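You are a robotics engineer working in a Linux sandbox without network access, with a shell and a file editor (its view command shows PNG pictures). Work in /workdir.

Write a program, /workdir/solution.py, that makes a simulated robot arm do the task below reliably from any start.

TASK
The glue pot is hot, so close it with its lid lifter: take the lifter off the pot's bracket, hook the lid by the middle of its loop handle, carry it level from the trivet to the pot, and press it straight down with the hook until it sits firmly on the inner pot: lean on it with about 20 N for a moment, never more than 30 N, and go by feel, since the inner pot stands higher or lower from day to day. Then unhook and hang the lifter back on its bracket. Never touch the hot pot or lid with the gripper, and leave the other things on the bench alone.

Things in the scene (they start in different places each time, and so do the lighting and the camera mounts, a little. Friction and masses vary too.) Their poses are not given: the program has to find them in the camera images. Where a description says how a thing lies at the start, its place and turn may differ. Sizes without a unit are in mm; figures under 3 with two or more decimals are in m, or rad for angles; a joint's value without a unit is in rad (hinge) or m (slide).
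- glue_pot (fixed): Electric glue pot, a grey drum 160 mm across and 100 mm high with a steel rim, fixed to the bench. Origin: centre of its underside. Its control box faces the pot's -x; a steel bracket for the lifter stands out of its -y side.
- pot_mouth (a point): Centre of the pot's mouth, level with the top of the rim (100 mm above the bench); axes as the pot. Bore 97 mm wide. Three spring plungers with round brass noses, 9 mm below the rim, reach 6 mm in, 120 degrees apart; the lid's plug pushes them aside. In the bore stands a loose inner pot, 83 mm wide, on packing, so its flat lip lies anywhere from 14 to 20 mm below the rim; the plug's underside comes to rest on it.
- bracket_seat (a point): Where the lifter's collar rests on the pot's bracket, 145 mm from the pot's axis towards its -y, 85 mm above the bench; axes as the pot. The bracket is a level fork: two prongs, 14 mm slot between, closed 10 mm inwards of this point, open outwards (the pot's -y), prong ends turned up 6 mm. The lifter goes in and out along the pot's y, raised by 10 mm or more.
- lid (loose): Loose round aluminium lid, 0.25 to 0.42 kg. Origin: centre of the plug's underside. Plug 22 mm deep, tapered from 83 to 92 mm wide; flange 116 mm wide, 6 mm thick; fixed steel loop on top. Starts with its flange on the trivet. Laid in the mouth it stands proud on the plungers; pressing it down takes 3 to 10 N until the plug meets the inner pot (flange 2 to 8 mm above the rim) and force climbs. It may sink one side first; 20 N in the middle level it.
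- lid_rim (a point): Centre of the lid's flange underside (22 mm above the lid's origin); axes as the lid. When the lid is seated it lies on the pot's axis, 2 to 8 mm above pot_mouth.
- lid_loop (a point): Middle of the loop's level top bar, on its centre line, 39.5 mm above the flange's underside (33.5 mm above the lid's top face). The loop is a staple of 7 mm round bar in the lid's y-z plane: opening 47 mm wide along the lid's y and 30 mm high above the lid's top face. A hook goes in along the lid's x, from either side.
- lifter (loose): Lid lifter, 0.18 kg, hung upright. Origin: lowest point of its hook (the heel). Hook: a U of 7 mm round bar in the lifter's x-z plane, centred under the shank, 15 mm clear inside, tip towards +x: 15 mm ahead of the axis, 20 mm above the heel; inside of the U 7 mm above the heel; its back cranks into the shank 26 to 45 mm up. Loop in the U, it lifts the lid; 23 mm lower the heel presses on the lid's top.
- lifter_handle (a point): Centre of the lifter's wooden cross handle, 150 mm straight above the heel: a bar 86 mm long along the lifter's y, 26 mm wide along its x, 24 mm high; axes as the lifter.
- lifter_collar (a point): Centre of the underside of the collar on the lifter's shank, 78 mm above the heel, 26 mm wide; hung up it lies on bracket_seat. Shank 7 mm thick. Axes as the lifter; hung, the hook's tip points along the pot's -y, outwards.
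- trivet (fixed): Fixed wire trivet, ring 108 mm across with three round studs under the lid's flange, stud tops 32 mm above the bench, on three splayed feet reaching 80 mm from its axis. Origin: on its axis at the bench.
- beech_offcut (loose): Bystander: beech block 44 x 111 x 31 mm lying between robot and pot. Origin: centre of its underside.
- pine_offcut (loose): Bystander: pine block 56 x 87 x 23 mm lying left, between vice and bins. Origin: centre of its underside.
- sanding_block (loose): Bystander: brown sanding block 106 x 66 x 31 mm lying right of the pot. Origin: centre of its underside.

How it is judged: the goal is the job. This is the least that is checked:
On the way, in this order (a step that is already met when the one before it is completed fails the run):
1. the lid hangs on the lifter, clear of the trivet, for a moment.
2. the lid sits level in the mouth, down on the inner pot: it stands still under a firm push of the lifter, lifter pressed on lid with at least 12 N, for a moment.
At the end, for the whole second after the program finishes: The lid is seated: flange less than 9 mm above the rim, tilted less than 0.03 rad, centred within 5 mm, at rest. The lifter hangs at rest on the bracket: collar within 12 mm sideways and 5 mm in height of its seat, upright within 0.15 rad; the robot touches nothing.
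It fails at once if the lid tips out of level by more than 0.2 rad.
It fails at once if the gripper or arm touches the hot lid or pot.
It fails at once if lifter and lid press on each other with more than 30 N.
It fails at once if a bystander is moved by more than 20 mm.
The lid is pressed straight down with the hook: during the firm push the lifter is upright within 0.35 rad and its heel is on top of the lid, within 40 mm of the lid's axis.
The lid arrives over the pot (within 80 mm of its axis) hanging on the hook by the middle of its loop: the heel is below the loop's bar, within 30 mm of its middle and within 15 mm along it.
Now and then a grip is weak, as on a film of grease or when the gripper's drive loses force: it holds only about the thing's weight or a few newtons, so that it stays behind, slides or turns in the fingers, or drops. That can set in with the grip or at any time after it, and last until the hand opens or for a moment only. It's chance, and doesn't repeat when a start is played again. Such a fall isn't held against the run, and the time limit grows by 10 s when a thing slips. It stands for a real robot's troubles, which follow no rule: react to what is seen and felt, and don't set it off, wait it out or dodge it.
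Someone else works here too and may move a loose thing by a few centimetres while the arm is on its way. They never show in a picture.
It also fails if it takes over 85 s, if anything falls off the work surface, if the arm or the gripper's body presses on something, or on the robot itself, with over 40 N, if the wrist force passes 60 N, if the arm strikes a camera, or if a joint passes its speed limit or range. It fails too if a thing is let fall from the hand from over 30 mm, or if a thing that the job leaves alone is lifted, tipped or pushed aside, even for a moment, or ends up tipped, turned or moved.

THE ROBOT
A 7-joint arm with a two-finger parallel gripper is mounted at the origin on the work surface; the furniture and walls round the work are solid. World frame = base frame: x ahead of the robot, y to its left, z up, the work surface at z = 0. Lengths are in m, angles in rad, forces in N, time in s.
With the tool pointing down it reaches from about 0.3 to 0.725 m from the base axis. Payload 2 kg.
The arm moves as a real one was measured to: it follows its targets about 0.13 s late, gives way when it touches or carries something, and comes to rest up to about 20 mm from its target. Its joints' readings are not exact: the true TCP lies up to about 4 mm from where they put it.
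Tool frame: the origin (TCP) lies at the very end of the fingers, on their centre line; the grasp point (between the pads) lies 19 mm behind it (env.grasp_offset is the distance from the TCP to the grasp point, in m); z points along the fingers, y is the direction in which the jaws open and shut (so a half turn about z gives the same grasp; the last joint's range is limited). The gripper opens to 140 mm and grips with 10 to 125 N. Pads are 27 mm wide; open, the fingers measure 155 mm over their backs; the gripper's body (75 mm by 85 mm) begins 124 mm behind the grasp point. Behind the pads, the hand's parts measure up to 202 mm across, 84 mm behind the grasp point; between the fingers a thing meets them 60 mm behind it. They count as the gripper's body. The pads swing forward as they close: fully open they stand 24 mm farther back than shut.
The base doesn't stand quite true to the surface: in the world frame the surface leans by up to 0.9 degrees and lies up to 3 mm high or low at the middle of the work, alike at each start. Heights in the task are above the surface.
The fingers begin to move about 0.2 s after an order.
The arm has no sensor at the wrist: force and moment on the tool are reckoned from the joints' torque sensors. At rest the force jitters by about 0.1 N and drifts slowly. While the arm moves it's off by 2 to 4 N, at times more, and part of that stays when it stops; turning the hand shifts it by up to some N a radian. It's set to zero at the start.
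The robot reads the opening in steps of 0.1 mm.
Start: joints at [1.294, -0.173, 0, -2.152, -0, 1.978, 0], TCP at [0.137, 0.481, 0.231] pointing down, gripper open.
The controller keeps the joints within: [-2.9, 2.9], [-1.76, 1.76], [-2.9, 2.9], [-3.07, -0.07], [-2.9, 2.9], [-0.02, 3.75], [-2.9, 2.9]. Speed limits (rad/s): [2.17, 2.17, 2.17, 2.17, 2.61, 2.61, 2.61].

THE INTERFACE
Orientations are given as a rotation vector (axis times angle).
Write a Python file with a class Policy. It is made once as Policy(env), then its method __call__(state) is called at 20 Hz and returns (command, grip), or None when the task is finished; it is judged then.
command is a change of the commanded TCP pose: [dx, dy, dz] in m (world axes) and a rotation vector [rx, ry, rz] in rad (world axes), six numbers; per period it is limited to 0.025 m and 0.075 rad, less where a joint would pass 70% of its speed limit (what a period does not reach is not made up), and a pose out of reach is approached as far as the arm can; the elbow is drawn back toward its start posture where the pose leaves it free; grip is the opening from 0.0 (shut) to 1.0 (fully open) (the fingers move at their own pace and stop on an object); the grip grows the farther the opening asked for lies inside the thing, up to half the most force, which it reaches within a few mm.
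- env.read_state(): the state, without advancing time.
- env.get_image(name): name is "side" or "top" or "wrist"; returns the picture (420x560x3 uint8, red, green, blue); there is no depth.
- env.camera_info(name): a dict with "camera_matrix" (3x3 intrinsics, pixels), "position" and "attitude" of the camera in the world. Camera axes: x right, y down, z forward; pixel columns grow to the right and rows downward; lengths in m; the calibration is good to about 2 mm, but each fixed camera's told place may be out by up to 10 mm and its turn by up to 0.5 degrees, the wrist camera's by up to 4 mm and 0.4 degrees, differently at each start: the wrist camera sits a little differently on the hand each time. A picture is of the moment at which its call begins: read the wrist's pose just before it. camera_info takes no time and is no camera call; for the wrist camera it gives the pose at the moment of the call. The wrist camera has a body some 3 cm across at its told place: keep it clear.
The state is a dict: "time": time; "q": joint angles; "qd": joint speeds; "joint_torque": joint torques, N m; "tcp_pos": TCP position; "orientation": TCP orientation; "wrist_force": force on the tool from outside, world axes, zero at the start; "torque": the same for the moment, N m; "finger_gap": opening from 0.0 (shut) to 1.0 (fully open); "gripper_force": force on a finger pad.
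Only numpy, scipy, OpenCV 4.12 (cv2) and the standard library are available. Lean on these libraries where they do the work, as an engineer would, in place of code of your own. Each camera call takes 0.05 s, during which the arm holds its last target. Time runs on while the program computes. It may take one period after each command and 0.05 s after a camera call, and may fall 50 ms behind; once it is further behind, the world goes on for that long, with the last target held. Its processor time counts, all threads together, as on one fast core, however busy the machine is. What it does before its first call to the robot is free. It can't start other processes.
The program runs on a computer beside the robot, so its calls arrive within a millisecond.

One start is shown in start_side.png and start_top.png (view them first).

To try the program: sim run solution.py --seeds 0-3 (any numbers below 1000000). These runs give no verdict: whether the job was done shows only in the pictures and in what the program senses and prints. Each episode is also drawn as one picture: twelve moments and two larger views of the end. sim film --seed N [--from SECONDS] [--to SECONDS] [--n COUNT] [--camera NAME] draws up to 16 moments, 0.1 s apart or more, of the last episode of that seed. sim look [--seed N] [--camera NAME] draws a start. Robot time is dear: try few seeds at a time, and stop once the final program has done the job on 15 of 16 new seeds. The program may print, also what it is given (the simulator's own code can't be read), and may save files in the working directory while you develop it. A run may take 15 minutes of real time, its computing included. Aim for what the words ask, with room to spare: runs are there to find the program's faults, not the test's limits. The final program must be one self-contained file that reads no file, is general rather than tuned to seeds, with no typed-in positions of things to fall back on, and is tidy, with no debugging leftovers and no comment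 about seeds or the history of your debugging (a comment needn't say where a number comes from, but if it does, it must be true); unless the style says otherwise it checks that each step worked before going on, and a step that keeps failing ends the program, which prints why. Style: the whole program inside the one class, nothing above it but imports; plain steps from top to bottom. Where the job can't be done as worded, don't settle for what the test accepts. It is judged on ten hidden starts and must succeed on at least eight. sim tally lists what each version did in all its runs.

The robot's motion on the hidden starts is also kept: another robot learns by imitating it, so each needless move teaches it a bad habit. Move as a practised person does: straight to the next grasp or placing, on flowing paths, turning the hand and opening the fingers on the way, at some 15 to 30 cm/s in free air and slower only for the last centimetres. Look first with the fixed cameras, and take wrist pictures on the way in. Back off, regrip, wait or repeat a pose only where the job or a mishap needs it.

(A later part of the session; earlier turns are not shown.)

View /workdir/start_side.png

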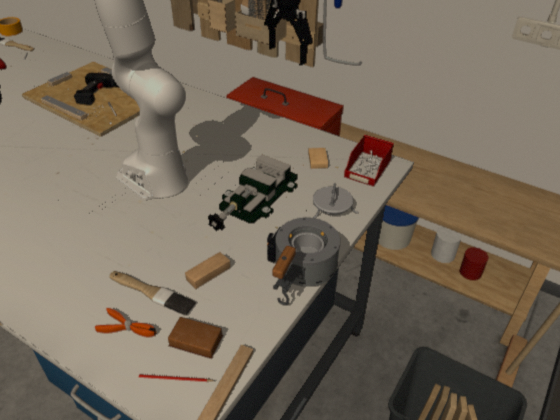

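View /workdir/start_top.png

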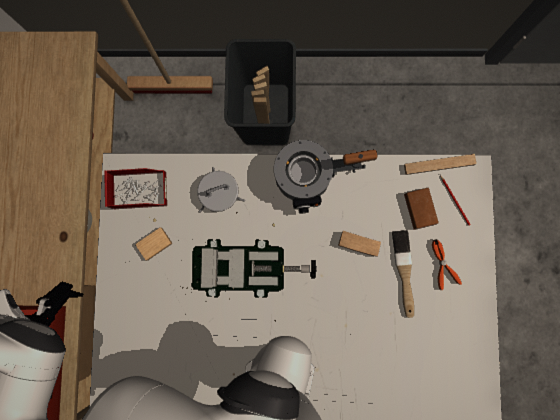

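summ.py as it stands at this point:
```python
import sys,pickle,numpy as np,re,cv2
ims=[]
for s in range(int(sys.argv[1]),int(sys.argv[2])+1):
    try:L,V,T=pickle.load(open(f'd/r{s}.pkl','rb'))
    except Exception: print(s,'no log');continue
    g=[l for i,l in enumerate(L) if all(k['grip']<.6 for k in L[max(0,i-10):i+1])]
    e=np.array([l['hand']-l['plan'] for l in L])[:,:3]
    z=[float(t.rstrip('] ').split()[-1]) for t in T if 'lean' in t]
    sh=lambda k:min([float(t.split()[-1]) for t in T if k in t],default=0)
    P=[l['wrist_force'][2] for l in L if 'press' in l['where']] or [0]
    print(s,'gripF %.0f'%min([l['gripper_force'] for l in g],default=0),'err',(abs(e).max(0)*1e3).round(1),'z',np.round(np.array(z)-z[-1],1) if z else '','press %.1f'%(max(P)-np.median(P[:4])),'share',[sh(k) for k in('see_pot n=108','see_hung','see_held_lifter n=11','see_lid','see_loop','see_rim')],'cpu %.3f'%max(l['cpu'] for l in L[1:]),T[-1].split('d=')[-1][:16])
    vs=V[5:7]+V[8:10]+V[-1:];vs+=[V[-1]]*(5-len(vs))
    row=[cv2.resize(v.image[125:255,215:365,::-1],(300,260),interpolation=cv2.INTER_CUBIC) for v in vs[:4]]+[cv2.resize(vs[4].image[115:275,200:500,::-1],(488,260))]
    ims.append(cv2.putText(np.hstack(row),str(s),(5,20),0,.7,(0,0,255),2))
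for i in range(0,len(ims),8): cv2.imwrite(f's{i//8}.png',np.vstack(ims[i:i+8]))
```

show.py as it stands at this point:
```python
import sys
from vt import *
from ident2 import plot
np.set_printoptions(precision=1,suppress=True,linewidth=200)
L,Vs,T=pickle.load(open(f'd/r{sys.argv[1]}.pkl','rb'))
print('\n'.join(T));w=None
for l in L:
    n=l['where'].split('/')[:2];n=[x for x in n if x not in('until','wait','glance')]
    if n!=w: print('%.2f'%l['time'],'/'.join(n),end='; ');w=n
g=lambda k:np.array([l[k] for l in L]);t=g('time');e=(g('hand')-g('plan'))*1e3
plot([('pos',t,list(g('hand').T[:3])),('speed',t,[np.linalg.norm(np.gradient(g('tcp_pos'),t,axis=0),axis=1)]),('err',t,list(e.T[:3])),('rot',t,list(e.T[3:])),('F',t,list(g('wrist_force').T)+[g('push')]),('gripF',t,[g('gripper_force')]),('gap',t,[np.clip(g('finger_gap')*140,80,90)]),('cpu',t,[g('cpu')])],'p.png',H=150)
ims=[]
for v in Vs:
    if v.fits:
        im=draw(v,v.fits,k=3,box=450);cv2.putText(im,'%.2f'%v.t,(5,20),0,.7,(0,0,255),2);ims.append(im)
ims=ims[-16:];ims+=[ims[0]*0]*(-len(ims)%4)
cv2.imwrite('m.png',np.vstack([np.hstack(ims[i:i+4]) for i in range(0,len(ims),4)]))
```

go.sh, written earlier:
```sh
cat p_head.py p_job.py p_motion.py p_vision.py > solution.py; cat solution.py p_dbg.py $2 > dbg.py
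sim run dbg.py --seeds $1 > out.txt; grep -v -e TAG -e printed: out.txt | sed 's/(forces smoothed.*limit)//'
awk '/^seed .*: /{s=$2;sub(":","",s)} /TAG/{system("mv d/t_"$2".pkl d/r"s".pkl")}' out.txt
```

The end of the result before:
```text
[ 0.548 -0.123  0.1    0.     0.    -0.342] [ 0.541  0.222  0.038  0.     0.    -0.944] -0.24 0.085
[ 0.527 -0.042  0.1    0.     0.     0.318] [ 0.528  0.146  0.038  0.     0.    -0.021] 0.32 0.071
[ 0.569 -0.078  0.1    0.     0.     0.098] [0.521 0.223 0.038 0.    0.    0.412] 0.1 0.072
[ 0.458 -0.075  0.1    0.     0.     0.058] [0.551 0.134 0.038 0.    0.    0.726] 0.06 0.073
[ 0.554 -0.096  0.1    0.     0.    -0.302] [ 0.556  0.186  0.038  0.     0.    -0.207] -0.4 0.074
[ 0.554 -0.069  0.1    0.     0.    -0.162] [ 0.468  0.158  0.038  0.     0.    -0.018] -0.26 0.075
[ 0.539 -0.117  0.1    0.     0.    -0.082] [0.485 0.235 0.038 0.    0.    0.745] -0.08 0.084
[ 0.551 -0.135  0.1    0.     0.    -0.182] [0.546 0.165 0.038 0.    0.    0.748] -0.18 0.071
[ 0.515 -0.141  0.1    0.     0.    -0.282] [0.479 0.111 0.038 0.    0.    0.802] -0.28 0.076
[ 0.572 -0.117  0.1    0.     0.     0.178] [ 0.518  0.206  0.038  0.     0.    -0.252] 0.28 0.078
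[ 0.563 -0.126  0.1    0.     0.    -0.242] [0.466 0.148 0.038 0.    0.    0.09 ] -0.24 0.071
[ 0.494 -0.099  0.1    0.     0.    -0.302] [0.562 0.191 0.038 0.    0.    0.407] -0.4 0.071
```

```bash
cd /workdir; bash go.sh 11-18; python3 summ.py 11 18
```

View /workdir/s0.png

```text
seed 11: ran (24.38 s, 0.13 s of it while the program computed)
  peaks : {'wrist_N': 19.25, 'joint_speed': 0.34}
    Done: the lid is pressed home and the lifter hangs on its bracket.
seed 12: ran (23.23 s, 0.08 s of it while the program computed)
  peaks : {'wrist_N': 19.27, 'joint_speed': 0.29}
    Done: the lid is pressed home and the lifter hangs on its bracket.
seed 13: ran (23.94 s, 0.19 s of it while the program computed)
  peaks : {'wrist_N': 17.47, 'joint_speed': 0.29}
    Done: the lid is pressed home and the lifter hangs on its bracket.
seed 14: ran (24.05 s, 0.15 s of it while the program computed)
  peaks : {'wrist_N': 17.53, 'joint_speed': 0.35}
    Done: the lid is pressed home and the lifter hangs on its bracket.
seed 15: ran (23.58 s, 0.08 s of it while the program computed)
  peaks : {'wrist_N': 18.2, 'joint_speed': 0.28}
    Done: the lid is pressed home and the lifter hangs on its bracket.
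seed 16: ran (23.44 s, 0.09 s of it while the program computed)
  peaks : {'wrist_N': 17.53, 'joint_speed': 0.31}
    Done: the lid is pressed home and the lifter hangs on its bracket.
seed 17: ran (23.84 s, 0.14 s of it while the program computed)
  peaks : {'wrist_N': 16.29, 'joint_speed': 0.35}
    Done: the lid is pressed home and the lifter hangs on its bracket.
seed 18: ran (22.81 s, 0.11 s of it while the program computed)
  peaks : {'wrist_N': 17.76, 'joint_speed': 0.29}
    Done: the lid is pressed home and the lifter hangs on its bracket.
seed 11 drawn, picture: /workdir/pics/film_36_11.png
seed 12 drawn, picture: /workdir/pics/film_36_12.png
seed 13 drawn, picture: /workdir/pics/film_36_13.png
seed 14 drawn, picture: /workdir/pics/film_36_14.png
seed 15 drawn, picture: /workdir/pics/film_36_15.png
seed 16 drawn, picture: /workdir/pics/film_36_16.png
seed 17 drawn, picture: /workdir/pics/film_36_17.png
seed 18 drawn, picture: /workdir/pics/film_36_18.png
8 run
11 gripF 67 err [2.4 3.7 3.9] z [ 31.7 105.9   0. ] press 19.8 share [0.68, 1.0, 0.88, 0.53, 0.45, 0.62] cpu 0.057 [-1.   0.1  1.3 
12 gripF 67 err [2.6 3.5 5.8] z [ 30.6 101.    0. ] press 20.7 share [0.82, 1.0, 0.89, 0.75, 0.42, 0.58] cpu 0.047 [-0.3  0.5  0.4 
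13 gripF 67 err [2.8 3.4 4.4] z [ 30.7 100.3   0. ] press 19.7 share [0.8, 0.97, 0.85, 0.71, 0.45, 0.65] cpu 0.057 [-0.4  0.6  0.  
14 gripF 67 err [2.6 3.2 3.9] z [ 29.  100.5   0. ] press 19.2 share [0.82, 1.0, 0.9, 0.71, 0.45, 0.65] cpu 0.054 [-0.8  0.5 -0.1 
15 gripF 67 err [2.6 3.4 5.2] z [ 29.2 102.3   0. ] press 20.3 share [0.6, 1.0, 0.93, 0.85, 0.33, 0.55] cpu 0.054 [-0.  -0.4  2.3 
16 gripF 67 err [2.5 3.5 4.1] z [ 30.4 101.8   0. ] press 19.7 share [0.85, 1.0, 0.89, 0.53, 0.43, 0.63] cpu 0.055 [0.  0.3 0.5 0. 
17 gripF 67 err [2.5 3.5 4.2] z [ 29.8 102.5   0. ] press 21.1 share [0.82, 0.92, 0.89, 0.56, 0.53, 0.73] cpu 0.062 [-0.3  0.5  0.5 
18 gripF 67 err [2.5 3.5 5. ] z [ 29.9 104.3   0. ] press 20.1 share [0.69, 1.0, 0.95, 0.72, 0.53, 0.68] cpu 0.053 [-0.8 -0.4  0.8
```

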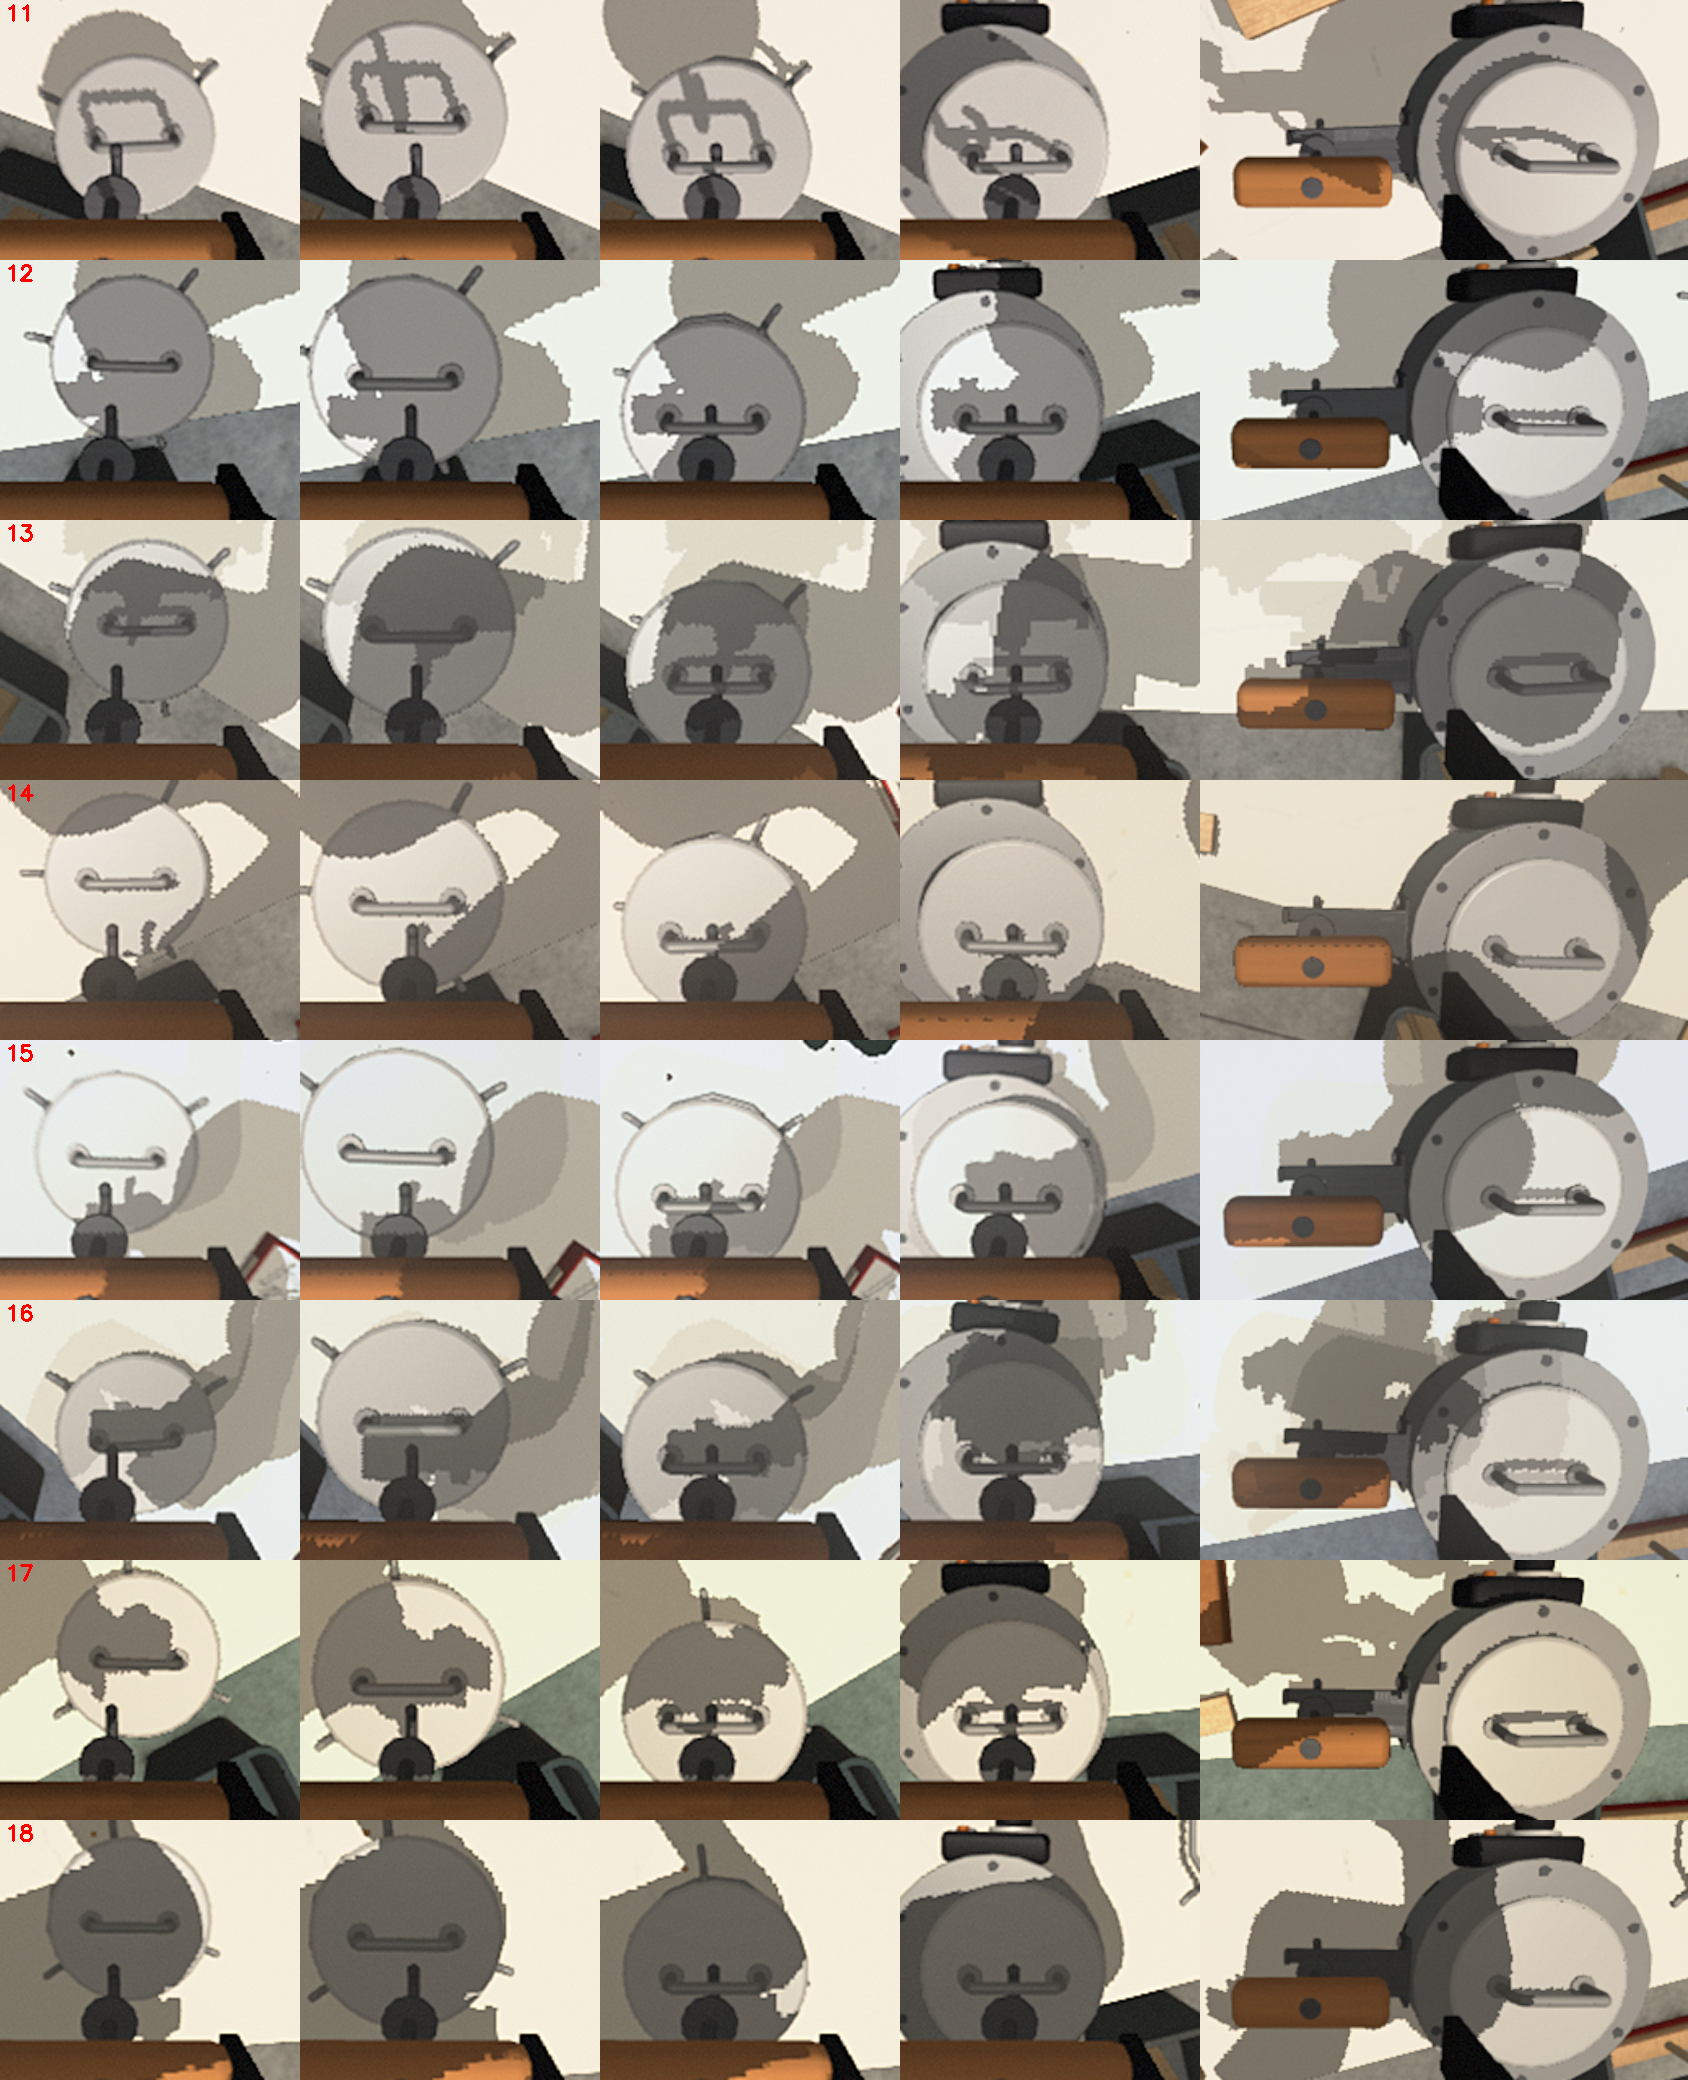

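```bash
cd /workdir; python3 show.py 13 | tail -1; echo; python3 -c "
import pickle,numpy as np
L=pickle.load(open('d/r13.pkl','rb'))[0];t=np.array([l['time'] for l in L]);print([(round(a,2),round(b,3)) for a,b in zip(t.tolist(),np.diff(t).tolist()) if b>.051])"
sim film --seed 13 --from 10.5 --to 16.5 --n 16 --camera side
cat > inj.py <<'E'
B2=Policy
class Policy(B2):
    n=0;over=False
    def __call__(s,st):
        r=super().__call__(st)
        if r is None: return r
        if s.n or s.where().startswith(WHERE): s.n+=1
        if s.n>AFTER and not s.over:
            if r[1]>.7 or s.n>AFTER+LAST: s.over=True
            else: r=(r[0],GAP/140)
        return r
E
t(){ (cat inj.py; echo "WHERE,AFTER,LAST,GAP=$2") > inj_.py; bash go.sh $1 inj_.py; python3 summ.py $1 $1; }
t 20 "'take_lifter',0,999,85.6"; t 21 "'hook_loop',30,999,85.6"; t 22 "'press_lid',8,999,85.6"
```

View /workdir/p.png

```text
0.05 reach_for_lifter; 4.34 take_lifter/grip_and_raise; 5.29 take_lifter; 5.64 hook_loop; 9.34 hook_loop/stand_on_lid; 9.69 hook_loop; 10.29 lift_lid; 11.29 carry_lid; 15.14 press_lid/lean; 17.74 press_lid; 17.84 unhook; 18.49 hang_lifter; 21.09 hang_lifter/lean; 21.49 let_go; 22.59 ; 
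[(0.05, 0.142), (2.84, 0.1), (3.54, 0.1), (4.84, 0.1), (5.19, 0.1), (8.14, 0.1), (8.24, 0.1), (9.04, 0.1), (11.19, 0.1), (11.89, 0.1), (13.54, 0.1), (17.74, 0.1), (19.19, 0.1), (20.04, 0.1), (22.49, 0.1)]
picture: /workdir/pics/part_0_13.png
seed 20: ran (25.63 s, 0.13 s of it while the program computed)
  peaks : {'wrist_N': 17.73, 'joint_speed': 0.33}
    5.1 s: the grip does not hold, gripping again
    11.2 s: gripping afresh
    Done: the lid is pressed home and the lifter hangs on its bracket.
seed 20 drawn, picture: /workdir/pics/film_37_20.png
1 run
20 gripF 7 err [2.5 3.5 4.2] z [ 30.3 103.2   0. ] press 20.0 share [0.84, 0.99, 0.89, 0.43, 0.37, 0.63] cpu 0.047 [-1.2 -1.3 -0.9 
seed 21: ran (24.39 s, 0.09 s of it while the program computed)
  peaks : {'wrist_N': 19.29, 'joint_speed': 0.3}
    9.8 s: gripping afresh
    Done: the lid is pressed home and the lifter hangs on its bracket.
seed 21 drawn, picture: /workdir/pics/film_38_21.png
1 run
21 gripF 12 err [2.7 3.  4. ] z [ 29.  105.3   0. ] press 21.2 share [0.81, 1.0, 0.92, 0.61, 0.47, 0.67] cpu 0.058 [-0.8  0.6  0.1 
seed 22: ran (23.68 s, 0.08 s of it while the program computed)
  peaks : {'wrist_N': 17.92, 'joint_speed': 0.34}
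    17.1 s: gripping afresh
    Done: the lid is pressed home and the lifter hangs on its bracket.
seed 22 drawn, picture: /workdir/pics/film_39_22.png
1 run
22 gripF 13 err [2.6 3.5 4.6] z [ 28.9 104.3   0. ] press 19.7 share [0.83, 1.0, 0.91, 0.85, 0.48, 0.73] cpu 0.054 [-0.7  0.3  0.2
```

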